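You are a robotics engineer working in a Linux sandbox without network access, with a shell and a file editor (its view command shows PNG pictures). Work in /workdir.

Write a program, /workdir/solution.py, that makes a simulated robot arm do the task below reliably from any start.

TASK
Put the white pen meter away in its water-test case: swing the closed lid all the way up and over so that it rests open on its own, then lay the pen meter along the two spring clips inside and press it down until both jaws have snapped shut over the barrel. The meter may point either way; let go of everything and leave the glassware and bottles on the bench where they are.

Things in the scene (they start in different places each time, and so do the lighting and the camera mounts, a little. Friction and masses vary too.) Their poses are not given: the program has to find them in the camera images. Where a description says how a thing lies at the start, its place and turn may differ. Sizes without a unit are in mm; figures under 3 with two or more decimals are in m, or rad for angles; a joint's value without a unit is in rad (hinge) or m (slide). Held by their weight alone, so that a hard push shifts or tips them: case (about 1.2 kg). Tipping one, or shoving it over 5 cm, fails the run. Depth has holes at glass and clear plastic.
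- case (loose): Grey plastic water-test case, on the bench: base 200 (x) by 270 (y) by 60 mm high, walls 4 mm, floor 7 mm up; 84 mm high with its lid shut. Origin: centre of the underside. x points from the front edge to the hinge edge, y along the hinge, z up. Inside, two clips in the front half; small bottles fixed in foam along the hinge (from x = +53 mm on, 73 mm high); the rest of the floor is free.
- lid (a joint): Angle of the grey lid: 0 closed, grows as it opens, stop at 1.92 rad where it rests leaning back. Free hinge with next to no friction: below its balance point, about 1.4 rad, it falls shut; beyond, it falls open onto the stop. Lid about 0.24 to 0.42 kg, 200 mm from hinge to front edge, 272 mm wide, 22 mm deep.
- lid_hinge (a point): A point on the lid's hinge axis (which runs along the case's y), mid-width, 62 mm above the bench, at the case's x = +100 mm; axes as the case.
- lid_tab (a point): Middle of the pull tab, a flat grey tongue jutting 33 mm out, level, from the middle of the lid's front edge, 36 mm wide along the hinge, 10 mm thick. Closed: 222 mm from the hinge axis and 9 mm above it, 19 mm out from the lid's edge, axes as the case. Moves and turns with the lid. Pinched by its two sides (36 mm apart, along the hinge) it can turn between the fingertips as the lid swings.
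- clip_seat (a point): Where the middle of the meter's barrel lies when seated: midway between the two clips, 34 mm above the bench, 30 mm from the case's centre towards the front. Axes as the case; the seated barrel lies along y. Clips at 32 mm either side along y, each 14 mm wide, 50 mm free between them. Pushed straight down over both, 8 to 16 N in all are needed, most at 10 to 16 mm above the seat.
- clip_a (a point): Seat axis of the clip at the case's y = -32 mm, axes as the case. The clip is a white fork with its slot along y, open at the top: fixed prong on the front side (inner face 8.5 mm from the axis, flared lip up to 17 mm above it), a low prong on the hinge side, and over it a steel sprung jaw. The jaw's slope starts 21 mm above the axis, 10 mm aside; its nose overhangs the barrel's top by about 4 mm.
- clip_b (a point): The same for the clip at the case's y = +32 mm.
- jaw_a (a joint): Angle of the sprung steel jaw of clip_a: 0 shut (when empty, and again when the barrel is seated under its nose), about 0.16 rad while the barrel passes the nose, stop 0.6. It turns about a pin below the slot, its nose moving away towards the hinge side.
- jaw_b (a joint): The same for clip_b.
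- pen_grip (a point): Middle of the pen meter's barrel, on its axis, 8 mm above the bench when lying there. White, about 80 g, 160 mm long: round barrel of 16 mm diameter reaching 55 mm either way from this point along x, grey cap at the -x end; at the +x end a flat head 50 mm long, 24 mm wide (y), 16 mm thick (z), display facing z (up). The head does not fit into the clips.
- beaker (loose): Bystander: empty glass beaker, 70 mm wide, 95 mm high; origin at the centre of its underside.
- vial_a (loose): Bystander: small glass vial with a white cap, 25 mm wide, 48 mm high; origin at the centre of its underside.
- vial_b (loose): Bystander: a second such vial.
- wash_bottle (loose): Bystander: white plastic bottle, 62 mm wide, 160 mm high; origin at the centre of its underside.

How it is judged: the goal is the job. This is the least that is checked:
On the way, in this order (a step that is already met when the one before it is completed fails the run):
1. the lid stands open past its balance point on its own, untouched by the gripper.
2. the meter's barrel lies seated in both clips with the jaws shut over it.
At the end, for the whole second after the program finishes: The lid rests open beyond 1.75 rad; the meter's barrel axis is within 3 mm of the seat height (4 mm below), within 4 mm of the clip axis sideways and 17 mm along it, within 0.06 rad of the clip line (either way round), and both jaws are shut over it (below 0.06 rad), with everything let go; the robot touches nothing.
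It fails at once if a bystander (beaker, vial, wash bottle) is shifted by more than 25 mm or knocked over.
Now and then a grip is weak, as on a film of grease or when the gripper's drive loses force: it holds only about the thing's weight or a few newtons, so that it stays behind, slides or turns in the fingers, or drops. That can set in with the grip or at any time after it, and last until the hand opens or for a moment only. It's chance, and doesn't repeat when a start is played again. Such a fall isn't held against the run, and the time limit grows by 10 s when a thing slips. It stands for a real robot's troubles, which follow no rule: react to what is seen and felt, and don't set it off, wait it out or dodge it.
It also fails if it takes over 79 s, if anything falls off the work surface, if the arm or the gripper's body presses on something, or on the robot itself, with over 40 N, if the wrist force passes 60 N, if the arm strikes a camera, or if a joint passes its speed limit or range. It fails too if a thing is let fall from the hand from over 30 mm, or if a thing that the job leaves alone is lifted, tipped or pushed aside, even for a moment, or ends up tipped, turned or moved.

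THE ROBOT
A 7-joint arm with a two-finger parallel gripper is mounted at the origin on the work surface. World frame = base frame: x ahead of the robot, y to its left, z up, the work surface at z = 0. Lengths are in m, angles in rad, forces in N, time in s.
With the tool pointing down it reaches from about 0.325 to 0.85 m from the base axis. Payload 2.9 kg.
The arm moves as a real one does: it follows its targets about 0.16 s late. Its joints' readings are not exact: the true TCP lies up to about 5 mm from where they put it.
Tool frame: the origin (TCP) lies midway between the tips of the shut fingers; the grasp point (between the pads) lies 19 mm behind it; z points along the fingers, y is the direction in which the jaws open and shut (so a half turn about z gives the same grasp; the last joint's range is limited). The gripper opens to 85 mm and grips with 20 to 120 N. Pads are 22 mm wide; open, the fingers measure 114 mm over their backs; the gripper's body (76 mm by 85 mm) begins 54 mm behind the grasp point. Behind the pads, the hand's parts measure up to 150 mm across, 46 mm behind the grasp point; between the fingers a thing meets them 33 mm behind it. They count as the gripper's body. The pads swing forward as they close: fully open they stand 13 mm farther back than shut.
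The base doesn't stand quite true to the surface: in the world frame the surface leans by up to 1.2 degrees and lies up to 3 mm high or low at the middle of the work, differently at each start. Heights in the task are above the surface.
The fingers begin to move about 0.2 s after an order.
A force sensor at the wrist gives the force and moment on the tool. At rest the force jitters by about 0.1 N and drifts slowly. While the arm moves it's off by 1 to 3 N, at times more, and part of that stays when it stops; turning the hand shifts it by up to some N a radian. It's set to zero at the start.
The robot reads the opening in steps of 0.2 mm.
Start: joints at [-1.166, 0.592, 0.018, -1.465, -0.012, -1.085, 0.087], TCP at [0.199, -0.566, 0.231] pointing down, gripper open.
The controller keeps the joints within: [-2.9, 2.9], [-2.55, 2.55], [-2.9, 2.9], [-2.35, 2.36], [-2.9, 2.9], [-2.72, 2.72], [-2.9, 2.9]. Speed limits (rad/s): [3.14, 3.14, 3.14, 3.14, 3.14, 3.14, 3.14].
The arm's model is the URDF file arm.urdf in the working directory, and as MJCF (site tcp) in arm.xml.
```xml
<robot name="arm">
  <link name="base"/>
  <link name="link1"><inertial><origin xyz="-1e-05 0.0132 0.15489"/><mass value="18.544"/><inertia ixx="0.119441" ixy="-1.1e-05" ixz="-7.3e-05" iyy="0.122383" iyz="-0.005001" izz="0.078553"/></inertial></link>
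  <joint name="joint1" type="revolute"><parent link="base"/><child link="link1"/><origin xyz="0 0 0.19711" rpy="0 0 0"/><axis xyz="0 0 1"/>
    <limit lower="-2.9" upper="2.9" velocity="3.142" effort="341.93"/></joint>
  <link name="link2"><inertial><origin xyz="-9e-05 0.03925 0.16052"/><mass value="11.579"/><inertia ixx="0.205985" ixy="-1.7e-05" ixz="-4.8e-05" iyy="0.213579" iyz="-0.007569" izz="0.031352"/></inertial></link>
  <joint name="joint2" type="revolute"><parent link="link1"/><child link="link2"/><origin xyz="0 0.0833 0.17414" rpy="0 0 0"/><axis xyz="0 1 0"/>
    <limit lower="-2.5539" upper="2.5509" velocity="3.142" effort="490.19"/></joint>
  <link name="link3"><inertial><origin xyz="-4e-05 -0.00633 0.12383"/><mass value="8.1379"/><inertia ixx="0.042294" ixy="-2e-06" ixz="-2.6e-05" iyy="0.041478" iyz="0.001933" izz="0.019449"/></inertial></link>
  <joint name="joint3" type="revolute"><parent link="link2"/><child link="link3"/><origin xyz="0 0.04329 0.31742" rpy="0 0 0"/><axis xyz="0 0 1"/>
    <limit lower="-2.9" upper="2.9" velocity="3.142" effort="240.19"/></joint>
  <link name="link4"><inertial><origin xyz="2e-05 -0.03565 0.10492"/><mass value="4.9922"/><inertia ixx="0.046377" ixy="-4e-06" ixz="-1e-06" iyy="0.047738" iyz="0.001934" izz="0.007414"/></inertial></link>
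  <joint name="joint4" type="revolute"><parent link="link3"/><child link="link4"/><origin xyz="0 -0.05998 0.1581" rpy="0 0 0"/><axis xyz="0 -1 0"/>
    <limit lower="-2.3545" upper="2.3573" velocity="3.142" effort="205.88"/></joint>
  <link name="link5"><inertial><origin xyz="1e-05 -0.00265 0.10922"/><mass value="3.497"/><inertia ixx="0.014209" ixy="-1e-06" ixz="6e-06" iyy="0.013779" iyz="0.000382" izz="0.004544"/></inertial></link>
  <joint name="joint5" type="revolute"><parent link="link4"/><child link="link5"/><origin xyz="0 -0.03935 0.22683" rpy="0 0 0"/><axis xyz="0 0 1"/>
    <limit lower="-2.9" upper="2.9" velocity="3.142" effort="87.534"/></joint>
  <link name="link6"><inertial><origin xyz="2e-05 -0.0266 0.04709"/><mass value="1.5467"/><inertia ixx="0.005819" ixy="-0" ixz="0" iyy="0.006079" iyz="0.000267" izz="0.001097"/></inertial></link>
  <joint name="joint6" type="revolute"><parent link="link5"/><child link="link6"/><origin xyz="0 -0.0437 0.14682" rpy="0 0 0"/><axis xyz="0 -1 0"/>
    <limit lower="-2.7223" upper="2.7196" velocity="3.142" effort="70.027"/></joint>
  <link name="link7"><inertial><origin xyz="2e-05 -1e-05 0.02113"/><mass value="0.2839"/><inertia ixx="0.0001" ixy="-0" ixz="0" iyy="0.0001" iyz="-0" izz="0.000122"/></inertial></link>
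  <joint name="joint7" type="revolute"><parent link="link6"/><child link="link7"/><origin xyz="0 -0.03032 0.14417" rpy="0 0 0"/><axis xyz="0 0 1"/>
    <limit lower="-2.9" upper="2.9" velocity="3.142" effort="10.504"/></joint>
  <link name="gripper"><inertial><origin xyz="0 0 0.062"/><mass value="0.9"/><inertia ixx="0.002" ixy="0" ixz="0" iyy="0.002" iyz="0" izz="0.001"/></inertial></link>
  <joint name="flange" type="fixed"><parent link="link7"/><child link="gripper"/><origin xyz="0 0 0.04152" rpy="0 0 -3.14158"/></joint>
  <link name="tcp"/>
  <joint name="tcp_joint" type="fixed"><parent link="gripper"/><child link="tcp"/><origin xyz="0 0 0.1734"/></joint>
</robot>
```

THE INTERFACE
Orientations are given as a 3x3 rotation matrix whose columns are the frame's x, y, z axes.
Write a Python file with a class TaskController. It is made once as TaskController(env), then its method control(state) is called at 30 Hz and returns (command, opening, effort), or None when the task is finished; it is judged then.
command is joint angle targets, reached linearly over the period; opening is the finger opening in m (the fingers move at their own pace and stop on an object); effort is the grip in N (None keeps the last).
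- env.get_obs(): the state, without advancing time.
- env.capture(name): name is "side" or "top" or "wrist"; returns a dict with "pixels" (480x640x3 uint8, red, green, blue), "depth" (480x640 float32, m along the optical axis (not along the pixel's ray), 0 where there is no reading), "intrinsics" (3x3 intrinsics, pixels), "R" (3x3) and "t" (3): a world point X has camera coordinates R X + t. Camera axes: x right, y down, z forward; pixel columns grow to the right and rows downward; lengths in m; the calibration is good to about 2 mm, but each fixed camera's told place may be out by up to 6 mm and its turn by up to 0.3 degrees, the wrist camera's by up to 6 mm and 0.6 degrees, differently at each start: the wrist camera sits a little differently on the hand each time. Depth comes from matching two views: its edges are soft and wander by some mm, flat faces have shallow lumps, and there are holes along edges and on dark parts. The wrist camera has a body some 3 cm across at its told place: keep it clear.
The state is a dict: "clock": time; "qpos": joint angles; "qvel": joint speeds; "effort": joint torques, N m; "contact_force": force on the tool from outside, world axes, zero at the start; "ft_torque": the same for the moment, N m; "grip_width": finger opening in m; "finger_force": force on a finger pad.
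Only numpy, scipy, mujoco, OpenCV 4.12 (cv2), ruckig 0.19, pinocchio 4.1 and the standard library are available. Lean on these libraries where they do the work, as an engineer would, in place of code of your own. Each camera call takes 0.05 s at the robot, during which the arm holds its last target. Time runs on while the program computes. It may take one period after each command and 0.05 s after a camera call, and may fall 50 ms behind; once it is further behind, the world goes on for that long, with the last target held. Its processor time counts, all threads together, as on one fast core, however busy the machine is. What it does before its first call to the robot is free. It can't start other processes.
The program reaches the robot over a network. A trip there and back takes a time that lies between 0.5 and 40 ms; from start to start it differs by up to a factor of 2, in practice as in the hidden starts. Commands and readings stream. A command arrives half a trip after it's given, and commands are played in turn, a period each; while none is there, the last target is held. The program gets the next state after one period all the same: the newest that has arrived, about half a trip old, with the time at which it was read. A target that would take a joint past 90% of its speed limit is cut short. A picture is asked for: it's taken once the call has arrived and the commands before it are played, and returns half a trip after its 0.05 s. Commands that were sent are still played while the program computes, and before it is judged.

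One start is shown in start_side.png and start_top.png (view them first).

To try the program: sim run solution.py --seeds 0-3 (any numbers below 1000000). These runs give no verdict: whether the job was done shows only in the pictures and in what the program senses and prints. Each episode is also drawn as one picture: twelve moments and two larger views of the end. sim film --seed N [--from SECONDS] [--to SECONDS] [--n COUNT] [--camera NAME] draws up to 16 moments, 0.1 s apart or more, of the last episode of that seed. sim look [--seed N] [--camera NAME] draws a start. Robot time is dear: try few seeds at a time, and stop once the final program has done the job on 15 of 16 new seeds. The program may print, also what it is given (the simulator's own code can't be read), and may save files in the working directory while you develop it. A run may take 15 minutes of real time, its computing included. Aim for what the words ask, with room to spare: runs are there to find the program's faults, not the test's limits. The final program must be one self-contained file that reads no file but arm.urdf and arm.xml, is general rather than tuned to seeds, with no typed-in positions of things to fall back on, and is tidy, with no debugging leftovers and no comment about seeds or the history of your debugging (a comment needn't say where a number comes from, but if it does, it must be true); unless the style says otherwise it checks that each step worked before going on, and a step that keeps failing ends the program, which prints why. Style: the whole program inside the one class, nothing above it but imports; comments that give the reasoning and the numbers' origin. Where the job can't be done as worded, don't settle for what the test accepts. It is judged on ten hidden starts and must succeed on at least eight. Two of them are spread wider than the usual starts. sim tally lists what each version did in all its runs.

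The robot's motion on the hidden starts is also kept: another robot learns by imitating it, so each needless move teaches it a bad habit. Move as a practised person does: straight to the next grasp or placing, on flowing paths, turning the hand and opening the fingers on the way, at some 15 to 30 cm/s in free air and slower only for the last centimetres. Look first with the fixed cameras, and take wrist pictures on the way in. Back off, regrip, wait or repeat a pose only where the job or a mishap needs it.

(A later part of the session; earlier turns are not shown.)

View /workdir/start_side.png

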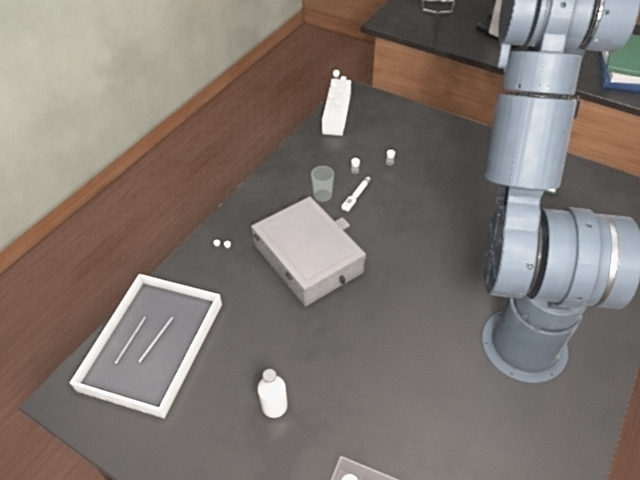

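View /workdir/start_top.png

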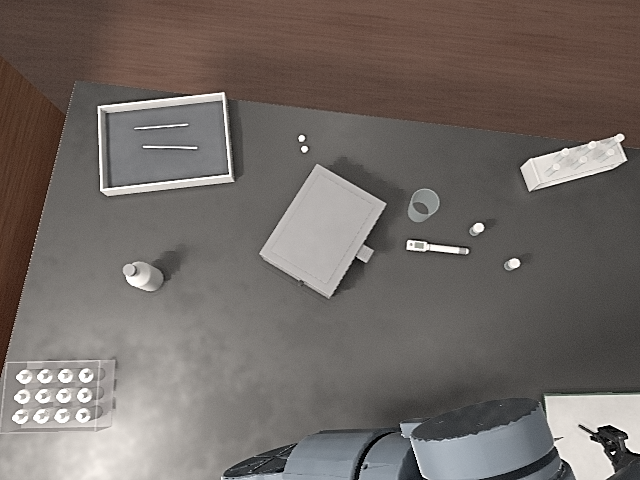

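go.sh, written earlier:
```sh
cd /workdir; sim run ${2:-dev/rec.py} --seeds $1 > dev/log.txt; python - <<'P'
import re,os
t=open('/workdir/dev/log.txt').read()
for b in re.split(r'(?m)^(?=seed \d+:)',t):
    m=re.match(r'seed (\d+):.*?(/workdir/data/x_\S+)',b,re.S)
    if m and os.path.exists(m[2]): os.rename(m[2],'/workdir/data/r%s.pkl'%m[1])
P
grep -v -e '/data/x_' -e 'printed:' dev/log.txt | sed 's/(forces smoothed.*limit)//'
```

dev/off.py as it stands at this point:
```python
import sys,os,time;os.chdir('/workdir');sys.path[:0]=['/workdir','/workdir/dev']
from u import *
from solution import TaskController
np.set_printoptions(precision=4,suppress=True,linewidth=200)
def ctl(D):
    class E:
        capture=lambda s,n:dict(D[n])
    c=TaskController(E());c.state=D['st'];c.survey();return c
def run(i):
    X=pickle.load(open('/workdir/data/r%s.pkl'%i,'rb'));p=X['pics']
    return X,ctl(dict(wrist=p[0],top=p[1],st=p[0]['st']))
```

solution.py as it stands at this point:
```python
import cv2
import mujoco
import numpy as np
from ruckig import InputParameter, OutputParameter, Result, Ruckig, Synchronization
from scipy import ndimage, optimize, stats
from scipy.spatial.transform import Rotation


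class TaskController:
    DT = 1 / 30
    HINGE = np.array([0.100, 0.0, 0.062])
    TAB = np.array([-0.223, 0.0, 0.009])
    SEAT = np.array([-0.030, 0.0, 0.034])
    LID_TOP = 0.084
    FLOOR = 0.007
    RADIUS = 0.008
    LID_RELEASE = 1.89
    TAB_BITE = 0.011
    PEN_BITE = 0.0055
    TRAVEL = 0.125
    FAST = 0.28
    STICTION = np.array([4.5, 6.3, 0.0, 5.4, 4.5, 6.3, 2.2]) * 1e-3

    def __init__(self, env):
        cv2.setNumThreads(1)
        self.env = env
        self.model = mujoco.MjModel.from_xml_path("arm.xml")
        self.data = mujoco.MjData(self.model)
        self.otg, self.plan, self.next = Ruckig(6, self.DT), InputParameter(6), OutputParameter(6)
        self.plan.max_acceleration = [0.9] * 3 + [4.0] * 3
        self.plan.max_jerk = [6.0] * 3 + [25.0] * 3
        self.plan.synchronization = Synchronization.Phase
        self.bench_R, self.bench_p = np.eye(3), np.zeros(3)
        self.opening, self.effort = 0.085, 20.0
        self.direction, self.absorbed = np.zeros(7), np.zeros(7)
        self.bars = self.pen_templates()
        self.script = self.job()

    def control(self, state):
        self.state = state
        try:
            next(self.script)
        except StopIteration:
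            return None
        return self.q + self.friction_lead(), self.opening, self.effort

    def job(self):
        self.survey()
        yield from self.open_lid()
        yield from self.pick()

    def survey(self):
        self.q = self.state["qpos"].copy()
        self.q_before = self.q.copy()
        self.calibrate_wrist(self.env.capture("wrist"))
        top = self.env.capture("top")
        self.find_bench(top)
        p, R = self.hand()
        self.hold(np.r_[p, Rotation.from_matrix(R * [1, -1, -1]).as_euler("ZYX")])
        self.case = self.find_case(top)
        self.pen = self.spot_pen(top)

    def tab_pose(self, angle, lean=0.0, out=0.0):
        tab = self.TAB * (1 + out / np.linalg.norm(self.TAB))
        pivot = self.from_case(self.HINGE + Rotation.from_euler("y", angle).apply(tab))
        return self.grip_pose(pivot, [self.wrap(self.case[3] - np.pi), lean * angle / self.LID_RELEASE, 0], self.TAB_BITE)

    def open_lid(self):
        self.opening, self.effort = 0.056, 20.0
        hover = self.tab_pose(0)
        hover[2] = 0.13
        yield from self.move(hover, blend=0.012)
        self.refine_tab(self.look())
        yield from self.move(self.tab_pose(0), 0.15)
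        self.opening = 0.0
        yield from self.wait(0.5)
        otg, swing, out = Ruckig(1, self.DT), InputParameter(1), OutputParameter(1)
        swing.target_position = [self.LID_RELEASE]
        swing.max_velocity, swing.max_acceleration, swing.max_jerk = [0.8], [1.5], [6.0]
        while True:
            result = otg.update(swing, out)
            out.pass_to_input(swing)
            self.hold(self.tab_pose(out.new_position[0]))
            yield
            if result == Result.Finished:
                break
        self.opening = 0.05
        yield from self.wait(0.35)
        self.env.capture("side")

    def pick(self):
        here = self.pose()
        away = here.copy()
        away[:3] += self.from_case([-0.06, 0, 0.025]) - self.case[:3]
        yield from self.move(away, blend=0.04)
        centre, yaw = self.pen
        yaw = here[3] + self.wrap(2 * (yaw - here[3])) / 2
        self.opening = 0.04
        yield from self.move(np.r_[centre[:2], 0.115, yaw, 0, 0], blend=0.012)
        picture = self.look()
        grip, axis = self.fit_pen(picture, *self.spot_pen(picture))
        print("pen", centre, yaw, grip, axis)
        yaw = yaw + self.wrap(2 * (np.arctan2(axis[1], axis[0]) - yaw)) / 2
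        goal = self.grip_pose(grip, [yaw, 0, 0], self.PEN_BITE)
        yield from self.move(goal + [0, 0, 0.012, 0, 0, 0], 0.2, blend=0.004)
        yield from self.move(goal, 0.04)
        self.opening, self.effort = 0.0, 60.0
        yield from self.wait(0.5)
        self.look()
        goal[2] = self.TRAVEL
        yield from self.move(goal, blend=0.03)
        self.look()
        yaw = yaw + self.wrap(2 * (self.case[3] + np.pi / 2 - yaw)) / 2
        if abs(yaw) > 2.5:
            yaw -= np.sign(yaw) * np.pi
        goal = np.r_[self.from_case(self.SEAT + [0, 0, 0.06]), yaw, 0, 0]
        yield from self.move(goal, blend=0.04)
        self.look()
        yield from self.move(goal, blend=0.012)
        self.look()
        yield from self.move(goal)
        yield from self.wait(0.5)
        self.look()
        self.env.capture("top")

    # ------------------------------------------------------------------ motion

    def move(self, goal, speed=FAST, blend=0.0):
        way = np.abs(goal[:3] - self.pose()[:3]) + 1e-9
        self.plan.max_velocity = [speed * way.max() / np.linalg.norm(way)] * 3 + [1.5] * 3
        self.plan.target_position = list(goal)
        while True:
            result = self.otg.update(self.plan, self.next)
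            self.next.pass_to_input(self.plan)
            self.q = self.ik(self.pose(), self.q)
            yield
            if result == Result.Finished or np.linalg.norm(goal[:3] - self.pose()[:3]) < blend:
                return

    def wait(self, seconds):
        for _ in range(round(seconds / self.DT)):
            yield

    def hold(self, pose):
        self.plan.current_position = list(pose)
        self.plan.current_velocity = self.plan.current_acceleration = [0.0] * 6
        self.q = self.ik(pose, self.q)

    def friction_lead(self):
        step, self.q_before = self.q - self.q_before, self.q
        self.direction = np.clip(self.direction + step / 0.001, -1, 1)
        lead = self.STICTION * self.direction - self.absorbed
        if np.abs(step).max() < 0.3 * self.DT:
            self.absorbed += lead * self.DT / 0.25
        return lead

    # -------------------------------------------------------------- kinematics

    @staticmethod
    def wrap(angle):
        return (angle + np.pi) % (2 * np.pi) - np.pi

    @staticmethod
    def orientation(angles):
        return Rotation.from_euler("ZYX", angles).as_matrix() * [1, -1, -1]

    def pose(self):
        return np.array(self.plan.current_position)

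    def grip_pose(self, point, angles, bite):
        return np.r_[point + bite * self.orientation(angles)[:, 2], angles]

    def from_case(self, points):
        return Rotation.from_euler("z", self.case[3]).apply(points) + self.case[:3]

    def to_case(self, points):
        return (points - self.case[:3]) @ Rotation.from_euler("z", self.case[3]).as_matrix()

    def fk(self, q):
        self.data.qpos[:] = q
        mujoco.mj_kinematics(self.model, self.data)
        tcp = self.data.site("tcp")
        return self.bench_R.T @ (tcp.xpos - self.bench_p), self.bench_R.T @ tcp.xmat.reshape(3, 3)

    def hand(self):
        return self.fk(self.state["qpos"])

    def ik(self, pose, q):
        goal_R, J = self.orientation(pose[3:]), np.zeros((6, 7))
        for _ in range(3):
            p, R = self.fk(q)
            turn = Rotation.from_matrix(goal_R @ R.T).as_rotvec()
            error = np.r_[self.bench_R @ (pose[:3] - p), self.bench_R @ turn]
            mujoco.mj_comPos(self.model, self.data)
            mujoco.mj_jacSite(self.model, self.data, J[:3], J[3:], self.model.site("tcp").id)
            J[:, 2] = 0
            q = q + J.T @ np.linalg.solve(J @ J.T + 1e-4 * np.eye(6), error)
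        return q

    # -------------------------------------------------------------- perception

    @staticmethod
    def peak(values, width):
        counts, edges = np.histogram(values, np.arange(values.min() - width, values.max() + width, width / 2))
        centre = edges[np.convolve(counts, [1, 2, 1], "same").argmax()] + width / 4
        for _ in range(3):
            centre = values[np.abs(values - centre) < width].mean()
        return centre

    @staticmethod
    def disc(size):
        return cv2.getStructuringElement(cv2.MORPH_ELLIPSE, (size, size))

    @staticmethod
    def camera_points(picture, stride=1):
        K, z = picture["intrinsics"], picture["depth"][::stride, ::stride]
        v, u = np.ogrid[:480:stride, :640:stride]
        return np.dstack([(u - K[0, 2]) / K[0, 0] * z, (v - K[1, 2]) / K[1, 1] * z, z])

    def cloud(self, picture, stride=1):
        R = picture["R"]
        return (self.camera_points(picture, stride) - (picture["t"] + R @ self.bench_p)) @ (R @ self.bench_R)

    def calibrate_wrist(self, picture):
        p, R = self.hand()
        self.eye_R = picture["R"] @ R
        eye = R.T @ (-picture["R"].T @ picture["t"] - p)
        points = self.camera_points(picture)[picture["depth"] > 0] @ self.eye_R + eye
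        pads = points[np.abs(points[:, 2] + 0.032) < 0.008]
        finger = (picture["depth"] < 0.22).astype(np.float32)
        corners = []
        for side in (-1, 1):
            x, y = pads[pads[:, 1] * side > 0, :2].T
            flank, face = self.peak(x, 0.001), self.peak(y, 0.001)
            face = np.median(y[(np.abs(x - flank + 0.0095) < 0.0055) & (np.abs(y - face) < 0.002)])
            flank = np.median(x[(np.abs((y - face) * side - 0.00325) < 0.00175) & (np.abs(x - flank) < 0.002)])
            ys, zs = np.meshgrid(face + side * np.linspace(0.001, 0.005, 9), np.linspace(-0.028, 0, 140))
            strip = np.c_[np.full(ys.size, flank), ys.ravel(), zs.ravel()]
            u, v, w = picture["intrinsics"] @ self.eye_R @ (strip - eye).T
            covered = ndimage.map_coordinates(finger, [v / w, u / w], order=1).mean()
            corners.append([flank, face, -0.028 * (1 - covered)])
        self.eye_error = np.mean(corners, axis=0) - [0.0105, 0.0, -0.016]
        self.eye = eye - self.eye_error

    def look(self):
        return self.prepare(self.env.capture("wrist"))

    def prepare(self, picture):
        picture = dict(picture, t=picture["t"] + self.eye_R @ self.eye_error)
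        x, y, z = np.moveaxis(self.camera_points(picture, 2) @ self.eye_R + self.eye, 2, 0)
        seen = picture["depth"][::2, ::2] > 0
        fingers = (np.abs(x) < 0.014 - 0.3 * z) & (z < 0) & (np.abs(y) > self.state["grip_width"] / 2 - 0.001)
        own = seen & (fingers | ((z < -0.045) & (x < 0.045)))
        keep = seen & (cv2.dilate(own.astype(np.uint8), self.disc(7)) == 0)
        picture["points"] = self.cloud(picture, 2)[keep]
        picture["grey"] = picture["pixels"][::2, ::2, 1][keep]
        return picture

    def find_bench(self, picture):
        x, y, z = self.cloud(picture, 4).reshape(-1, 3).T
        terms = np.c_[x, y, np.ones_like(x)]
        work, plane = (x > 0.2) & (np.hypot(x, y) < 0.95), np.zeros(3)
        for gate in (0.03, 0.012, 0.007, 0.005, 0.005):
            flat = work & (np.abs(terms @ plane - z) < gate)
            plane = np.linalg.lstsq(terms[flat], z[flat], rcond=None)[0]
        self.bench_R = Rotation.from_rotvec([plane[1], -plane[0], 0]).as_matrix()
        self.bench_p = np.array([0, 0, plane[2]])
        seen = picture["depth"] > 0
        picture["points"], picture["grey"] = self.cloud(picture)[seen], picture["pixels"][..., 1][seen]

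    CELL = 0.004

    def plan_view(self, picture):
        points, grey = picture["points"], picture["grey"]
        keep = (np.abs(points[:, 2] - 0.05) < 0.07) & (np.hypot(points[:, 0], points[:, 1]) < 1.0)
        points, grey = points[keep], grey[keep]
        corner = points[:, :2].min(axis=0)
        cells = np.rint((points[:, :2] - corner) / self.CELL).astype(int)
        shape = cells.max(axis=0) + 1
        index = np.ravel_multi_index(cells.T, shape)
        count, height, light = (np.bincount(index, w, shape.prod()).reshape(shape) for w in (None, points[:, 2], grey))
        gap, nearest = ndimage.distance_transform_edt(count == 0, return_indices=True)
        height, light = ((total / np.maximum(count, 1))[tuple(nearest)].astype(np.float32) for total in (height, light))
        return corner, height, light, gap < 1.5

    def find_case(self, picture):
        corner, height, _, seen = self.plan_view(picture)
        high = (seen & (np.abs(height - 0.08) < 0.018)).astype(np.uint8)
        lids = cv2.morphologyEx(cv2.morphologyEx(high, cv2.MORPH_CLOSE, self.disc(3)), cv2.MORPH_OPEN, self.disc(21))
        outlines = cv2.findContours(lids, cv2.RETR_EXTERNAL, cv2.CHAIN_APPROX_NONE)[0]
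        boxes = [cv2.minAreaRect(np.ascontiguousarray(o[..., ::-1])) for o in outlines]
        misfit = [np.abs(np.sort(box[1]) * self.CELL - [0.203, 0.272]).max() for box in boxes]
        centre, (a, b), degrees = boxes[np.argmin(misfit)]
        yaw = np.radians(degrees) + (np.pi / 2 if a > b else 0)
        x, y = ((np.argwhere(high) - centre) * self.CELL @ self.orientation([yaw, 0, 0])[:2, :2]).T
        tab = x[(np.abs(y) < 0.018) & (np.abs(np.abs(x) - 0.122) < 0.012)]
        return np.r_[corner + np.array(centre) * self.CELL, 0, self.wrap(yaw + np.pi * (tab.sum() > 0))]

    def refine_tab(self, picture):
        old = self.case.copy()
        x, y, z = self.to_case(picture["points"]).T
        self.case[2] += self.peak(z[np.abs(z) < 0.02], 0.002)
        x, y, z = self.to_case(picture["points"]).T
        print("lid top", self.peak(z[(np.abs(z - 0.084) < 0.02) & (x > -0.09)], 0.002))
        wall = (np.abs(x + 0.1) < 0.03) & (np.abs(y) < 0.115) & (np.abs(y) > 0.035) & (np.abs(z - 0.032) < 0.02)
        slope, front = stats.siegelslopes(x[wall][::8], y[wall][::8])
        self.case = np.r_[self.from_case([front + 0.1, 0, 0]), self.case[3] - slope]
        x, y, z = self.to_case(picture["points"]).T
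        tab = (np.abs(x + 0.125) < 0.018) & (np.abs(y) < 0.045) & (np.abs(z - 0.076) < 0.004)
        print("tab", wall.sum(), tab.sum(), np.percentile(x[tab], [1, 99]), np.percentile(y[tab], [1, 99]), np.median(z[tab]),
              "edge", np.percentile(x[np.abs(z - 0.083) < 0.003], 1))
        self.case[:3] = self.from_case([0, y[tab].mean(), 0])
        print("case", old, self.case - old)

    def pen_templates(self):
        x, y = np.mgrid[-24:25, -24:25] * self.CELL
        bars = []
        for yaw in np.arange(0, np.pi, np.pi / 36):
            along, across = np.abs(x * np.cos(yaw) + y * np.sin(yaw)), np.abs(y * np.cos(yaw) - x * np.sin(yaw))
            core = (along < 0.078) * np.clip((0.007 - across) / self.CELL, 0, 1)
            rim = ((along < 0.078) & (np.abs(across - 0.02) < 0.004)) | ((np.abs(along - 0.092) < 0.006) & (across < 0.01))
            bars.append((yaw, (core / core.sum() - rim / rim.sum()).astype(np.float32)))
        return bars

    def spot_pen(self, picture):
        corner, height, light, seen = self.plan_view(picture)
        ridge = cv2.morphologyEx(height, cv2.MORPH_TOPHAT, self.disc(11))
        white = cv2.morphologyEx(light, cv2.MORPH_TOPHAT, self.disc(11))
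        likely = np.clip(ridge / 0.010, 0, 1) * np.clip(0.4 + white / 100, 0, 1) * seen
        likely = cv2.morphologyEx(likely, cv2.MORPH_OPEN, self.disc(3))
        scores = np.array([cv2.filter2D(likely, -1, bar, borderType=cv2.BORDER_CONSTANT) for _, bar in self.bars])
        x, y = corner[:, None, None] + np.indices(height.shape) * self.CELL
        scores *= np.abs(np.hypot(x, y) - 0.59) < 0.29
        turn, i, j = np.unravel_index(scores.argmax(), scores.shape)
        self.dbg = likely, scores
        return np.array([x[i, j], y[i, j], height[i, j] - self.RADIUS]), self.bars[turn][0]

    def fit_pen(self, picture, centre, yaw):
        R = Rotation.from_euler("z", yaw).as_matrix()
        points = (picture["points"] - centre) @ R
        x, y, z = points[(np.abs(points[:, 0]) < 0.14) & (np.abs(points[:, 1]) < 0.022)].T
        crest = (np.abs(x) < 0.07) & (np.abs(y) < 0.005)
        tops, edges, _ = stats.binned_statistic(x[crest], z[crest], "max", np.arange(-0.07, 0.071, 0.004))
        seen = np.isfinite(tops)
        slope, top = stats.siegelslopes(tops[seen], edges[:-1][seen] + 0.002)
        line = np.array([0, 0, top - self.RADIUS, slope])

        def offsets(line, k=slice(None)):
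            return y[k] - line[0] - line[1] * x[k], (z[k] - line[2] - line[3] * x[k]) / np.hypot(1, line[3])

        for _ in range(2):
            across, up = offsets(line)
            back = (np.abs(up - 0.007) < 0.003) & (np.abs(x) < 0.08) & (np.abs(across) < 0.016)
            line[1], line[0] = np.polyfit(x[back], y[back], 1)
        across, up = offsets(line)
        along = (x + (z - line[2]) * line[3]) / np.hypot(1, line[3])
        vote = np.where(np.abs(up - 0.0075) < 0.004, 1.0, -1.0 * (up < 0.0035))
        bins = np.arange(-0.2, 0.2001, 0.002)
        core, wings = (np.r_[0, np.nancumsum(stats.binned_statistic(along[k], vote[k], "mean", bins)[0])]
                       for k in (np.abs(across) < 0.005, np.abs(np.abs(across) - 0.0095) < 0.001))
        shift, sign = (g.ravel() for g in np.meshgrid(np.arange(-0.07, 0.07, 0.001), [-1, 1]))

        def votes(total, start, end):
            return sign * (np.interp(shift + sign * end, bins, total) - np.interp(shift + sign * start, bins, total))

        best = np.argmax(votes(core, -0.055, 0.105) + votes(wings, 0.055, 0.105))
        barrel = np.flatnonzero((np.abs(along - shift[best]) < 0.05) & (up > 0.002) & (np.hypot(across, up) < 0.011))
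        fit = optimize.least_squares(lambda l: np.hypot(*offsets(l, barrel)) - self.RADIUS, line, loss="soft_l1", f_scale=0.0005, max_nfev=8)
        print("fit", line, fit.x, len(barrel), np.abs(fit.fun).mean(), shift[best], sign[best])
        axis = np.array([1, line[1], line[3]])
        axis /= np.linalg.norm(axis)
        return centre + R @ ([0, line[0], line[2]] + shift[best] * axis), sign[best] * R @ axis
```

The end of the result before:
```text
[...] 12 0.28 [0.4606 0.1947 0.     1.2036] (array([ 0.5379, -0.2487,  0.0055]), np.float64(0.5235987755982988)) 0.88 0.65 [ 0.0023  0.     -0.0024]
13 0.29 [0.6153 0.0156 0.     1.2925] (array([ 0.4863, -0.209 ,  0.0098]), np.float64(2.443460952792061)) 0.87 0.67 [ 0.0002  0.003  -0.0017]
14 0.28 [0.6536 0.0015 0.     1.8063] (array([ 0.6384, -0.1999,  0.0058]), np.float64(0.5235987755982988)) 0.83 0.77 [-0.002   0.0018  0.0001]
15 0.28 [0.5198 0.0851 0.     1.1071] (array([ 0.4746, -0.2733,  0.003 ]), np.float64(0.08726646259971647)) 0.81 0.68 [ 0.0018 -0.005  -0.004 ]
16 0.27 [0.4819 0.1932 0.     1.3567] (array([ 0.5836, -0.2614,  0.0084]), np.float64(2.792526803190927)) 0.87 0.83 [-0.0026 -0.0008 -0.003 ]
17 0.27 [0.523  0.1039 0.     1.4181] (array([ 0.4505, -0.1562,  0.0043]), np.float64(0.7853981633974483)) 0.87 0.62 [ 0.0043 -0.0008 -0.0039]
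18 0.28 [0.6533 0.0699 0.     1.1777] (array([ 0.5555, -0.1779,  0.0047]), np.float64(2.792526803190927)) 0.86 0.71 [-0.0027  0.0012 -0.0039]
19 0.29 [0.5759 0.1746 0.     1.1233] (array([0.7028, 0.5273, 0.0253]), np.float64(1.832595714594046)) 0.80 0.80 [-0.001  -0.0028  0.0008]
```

```bash
cd /workdir; python - <<'E'
import sys;sys.path.insert(0,'dev')
from off import *
rows=[]
for i in (19,15,14):
    D=load(i);c=ctl(D);p=dict(D['top']);c.bench_R=np.eye(3);c.bench_p=np.zeros(3);c.find_bench(p)
    _,h,l,s=c.plan_view(p);L,S=c.dbg
    r=np.hstack([np.clip(h/.04*255,0,255),L*255]).astype(np.uint8)[::-1,::-1]
    rows.append(cv2.resize(r,(1800,480),interpolation=0))
cv2.imwrite('dev/v.png',np.vstack(rows))
import cProfile;cProfile.run('ctl(D)','/tmp/p');import pstats;pstats.Stats('/tmp/p').sort_stats('cumtime').print_stats(14)
E
```

View /workdir/dev/v.png

```text
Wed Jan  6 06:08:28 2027    /tmp/p

         2437 function calls in 0.285 seconds

   Ordered by: cumulative time
   List reduced from 205 to 14 due to restriction <14>

   ncalls  tottime  percall  cumtime  percall filename:lineno(function)
        1    0.003    0.003    0.222    0.222 /workdir/solution.py:325(spot_pen)
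       36    0.181    0.005    0.181    0.005 {filter2D}
        2    0.014    0.007    0.040    0.020 /workdir/solution.py:273(plan_view)
        4    0.001    0.000    0.039    0.010 /workdir/solution.py:179(fk)
        2    0.000    0.000    0.038    0.019 /workdir/solution.py:185(hand)
        1    0.015    0.015    0.024    0.024 /workdir/solution.py:224(calibrate_wrist)
        1    0.000    0.000    0.023    0.023 /workdir/solution.py:286(find_case)
      137    0.015    0.000    0.015    0.000 {method 'reduce' of 'numpy.ufunc' objects}
       58    0.014    0.000    0.014    0.000 {built-in method numpy.array}
        1    0.005    0.005    0.011    0.011 /workdir/solution.py:259(find_bench)
        6    0.000    0.000    0.010    0.002 {method 'min' of 'numpy.ndarray' objects}
        3    0.001    0.000    0.008    0.003 /workdir/solution.py:214(camera_points)
```

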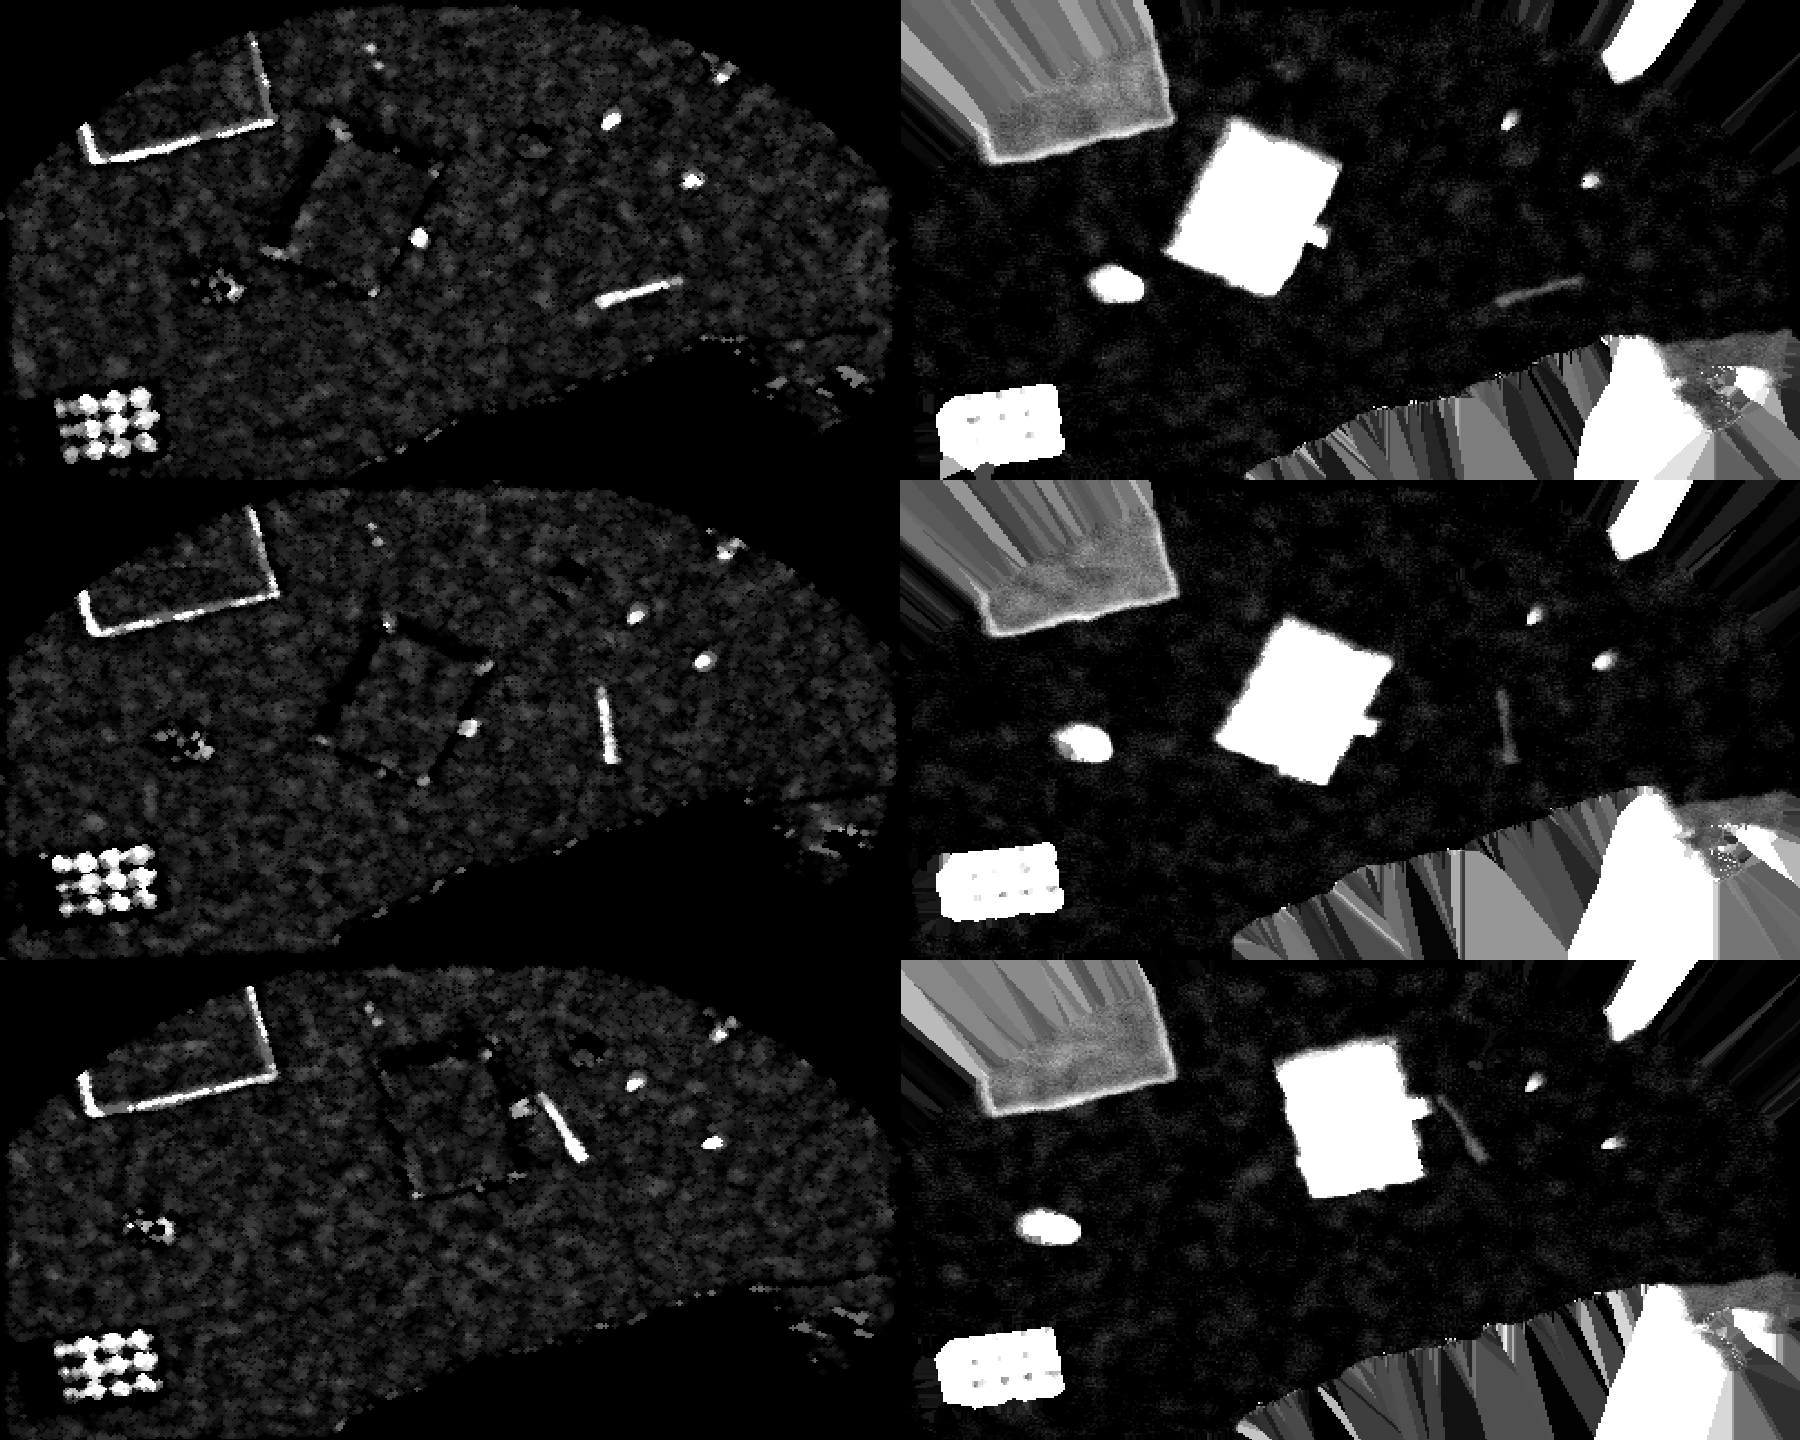

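```bash
cd /workdir; python - <<'E'
s=open('solution.py').read()
a=s.index('    def pen_templates');b=s.index('    def fit_pen')
s=s[:a]+'''    def spot_pen(self, picture, ceiling):
        corner, height, light, seen = self.plan_view(picture)
        ridge = cv2.morphologyEx(height, cv2.MORPH_TOPHAT, self.disc(11))
        white = cv2.morphologyEx(light, cv2.MORPH_TOPHAT, self.disc(11))
        likely = np.clip(ridge / 0.010, 0, 1) * np.clip(0.4 + white / 100, 0, 1) * (seen & (height < ceiling))
        likely = cv2.morphologyEx(likely, cv2.MORPH_OPEN, self.disc(3))
        cells = np.argwhere(cv2.blur(likely, (3, 3)) > 0.5)
        along = np.linspace(-0.075, 0.075, 18)
        bar = np.add.outer([-0.004j, 0, 0.004j], along).ravel()
        around = np.r_[along - 0.02j, along + 0.02j, np.outer([-1, 1], [0.088, 0.092, 0.096]).ravel()]
        yaws = np.arange(0, np.pi, np.pi / 48)
        probes = np.outer(np.exp(1j * yaws), np.r_[bar, around]) / self.CELL
        padded = np.pad(likely, 25)
        steps = (np.rint(probes.real) * padded.shape[1] + np.rint(probes.imag)).astype(int)
        values = padded.take(((cells + 25) @ [padded.shape[1], 1])[:, None, None] + steps)
        scores = values[..., :len(bar)].mean(axis=2) - values[..., len(bar):].mean(axis=2)
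        best, turn = np.unravel_index(scores.argmax(), scores.shape)
        self.dbg = likely, scores, cells
        return np.r_[corner + cells[best] * self.CELL, height[tuple(cells[best])] - self.RADIUS], yaws[turn]

'''+s[b:]
s=s.replace("        self.bars = self.pen_templates()\n","").replace("spot_pen(top)","spot_pen(top, 0.024)").replace("*self.spot_pen(picture)","*self.spot_pen(picture, 0.12)")
open('solution.py','w').write(s)
import sys;sys.path.insert(0,'dev')
from off import *
for i in range(20):
    D=load(i);t=time.time();c=ctl(D);t=time.time()-t
    L,S,C=c.dbg;M=S.max(1);k=np.linalg.norm(C-C[M.argmax()],axis=1)>25
    print(i,'%.2f'%t,*c.pen,'%.2f %.2f'%(M.max(),M[k].max(initial=0)),len(C))
E
cat > dev/pl.py <<'E'
from off import *
rows=[]
for sd in sys.argv[1:]:
    L=pickle.load(open('/workdir/data/r%s.pkl'%sd,'rb'))['log'];g=lambda k:np.array([l[k] for l in L]);t=g('clock')
    print(sd,[(round(float(l['clock']),2),l['tag']) for i,l in enumerate(L) if l['tag']!=L[i-1]['tag']],[(round(float(l['clock']),1),round(l['cpu'],2)) for l in L if l['cpu']>.03])
    rows+=[plot(t,g('contact_force').T,1800,260,sd+' F'),plot(t,[g('grip_width')*1000,g('finger_force'),g('tcp')[:,2]*300],1800,160,'w, ff, z')]
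cv2.imwrite('/workdir/dev/v.png',np.vstack(rows))
E
cat > dev/pics.py <<'E'
from off import *
ims=[]
for sd in sys.argv[1:]:
    for i,p in enumerate(pickle.load(open('/workdir/data/r%s.pkl'%sd,'rb'))['pics']):
        if i>1:
            im=p['pixels'][:,:,::-1].copy();cv2.putText(im,'%s #%d %.1f'%(sd,i,p['st']['clock']),(5,25),0,.8,(0,0,255),2);ims.append(im)
while len(ims)%3: ims.append(ims[0]*0)
cv2.imwrite('/workdir/dev/p.png',np.vstack([np.hstack(ims[i:i+3]) for i in range(0,len(ims),3)]))
E
sh dev/go.sh 0-1; python dev/pl.py 0 1; python dev/pics.py 0
```

View /workdir/dev/v.png

View /workdir/dev/p.png

```text
0 0.13 [ 0.5386 -0.3196  0.0063] 1.7671458676442584 0.92 0.23 251
1 0.11 [ 0.4986 -0.375   0.0085] 0.4581489286485115 0.87 0.20 266
2 0.09 [ 0.4565 -0.1945  0.004 ] 0.2617993877991494 0.86 0.20 240
3 0.10 [ 0.4373 -0.4068  0.0008] 0.06544984694978735 0.86 0.20 247
4 0.10 [ 0.5606 -0.2002  0.0054] 0.0 0.88 0.18 269
5 0.10 [ 0.5078 -0.4328  0.0103] 2.028945255443408 0.93 0.25 245
6 0.09 [ 0.5358 -0.3005  0.0044] 2.028945255443408 0.92 0.16 234
7 0.11 [ 0.4981 -0.293   0.0064] 0.6544984694978735 0.88 0.14 231
8 0.11 [ 0.5003 -0.3912  0.0078] 1.5707963267948966 0.87 0.15 227
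9 0.11 [ 0.519  -0.1941  0.0032] 0.7853981633974483 0.87 0.18 249
10 0.09 [ 0.461  -0.3688  0.0038] 1.4398966328953218 0.91 0.13 227
11 0.10 [ 0.466  -0.3238  0.0027] 2.748893571891069 0.90 0.25 267
12 0.09 [ 0.5379 -0.2487  0.0055] 0.5235987755982988 0.87 0.17 228
13 0.10 [ 0.4863 -0.209   0.0098] 2.4870941840919194 0.88 0.16 242
14 0.10 [ 0.6424 -0.1959  0.003 ] 0.5235987755982988 0.83 0.16 222
15 0.10 [ 0.4786 -0.2733  0.0033] 0.1308996938995747 0.81 0.17 189
16 0.10 [ 0.5836 -0.2614  0.0084] 2.748893571891069 0.89 0.15 222
17 0.09 [ 0.4505 -0.1562  0.0043] 0.8508480103472356 0.89 0.17 257
18 0.08 [ 0.5595 -0.1779  0.0027] 2.748893571891069 0.86 0.19 244
19 0.09 [ 0.4228 -0.3367  0.0067] 1.832595714594046 0.78 0.18 219
seed 0: ran (16.25 s)
  peaks : {'wrist_N': 12.11, 'joint_speed': 0.29}
    lid top 0.08521024604836973
    tab 1799 1088 [-0.1358 -0.1073] [-0.0069  0.0272] 0.07614994551584581 edge -0.10347588850081309
    case [0.5892 0.0253 0.     1.1264] [-0.0103  0.0022 -0.0042 -0.0024]
    fit [-0.0017 -0.0038  0.0018  0.0048] [-0.0014 -0.0011  0.0003 -0.0007] 1291 0.0005397862867826675 -0.02699999999999997 1
    pen [ 0.5349 -0.3187  0.0046] -1.3744467859455343 [ 0.5396 -0.3441  0.0046] [-0.1914  0.9815  0.0048]
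seed 1: ran (17.92 s)
  peaks : {'wrist_N': 10.31, 'joint_speed': 0.36}
    lid top 0.08549265384023706
    tab 2008 1159 [-0.1362 -0.1073] [-0.0148  0.019 ] 0.07616231216124951 edge -0.1033880779418196
    case [0.4526 0.1382 0.     1.84  ] [-0.0012 -0.0042 -0.0032  0.0304]
    fit [ 0.0015 -0.0004  0.0011  0.0009] [ 0.0012  0.003  -0.0002  0.0003] 1262 0.0005311978017530286 -0.01899999999999996 1
    pen [ 0.4984 -0.3755  0.0075] -2.6834437249412817 [ 0.484  -0.3921  0.0069] [0.8971 0.4419 0.0009]
seed 0 drawn, picture: /workdir/pics/film_25_0.png
seed 1 drawn, picture: /workdir/pics/film_25_1.png
2 run
0 [(0.0, 'open_lid/move'), (3.38, 'open_lid/wait'), (3.88, 'open_lid'), (7.05, 'open_lid/wait'), (7.38, 'pick/move'), (11.18, 'pick/wait'), (11.68, 'pick/move'), (14.29, 'pick/wait')] [(0.0, 0.12)]
1 [(0.0, 'open_lid/move'), (3.6, 'open_lid/wait'), (4.1, 'open_lid'), (7.27, 'open_lid/wait'), (7.6, 'pick/move'), (12.07, 'pick/wait'), (12.57, 'pick/move'), (15.97, 'pick/wait')] [(0.0, 0.12)]
```

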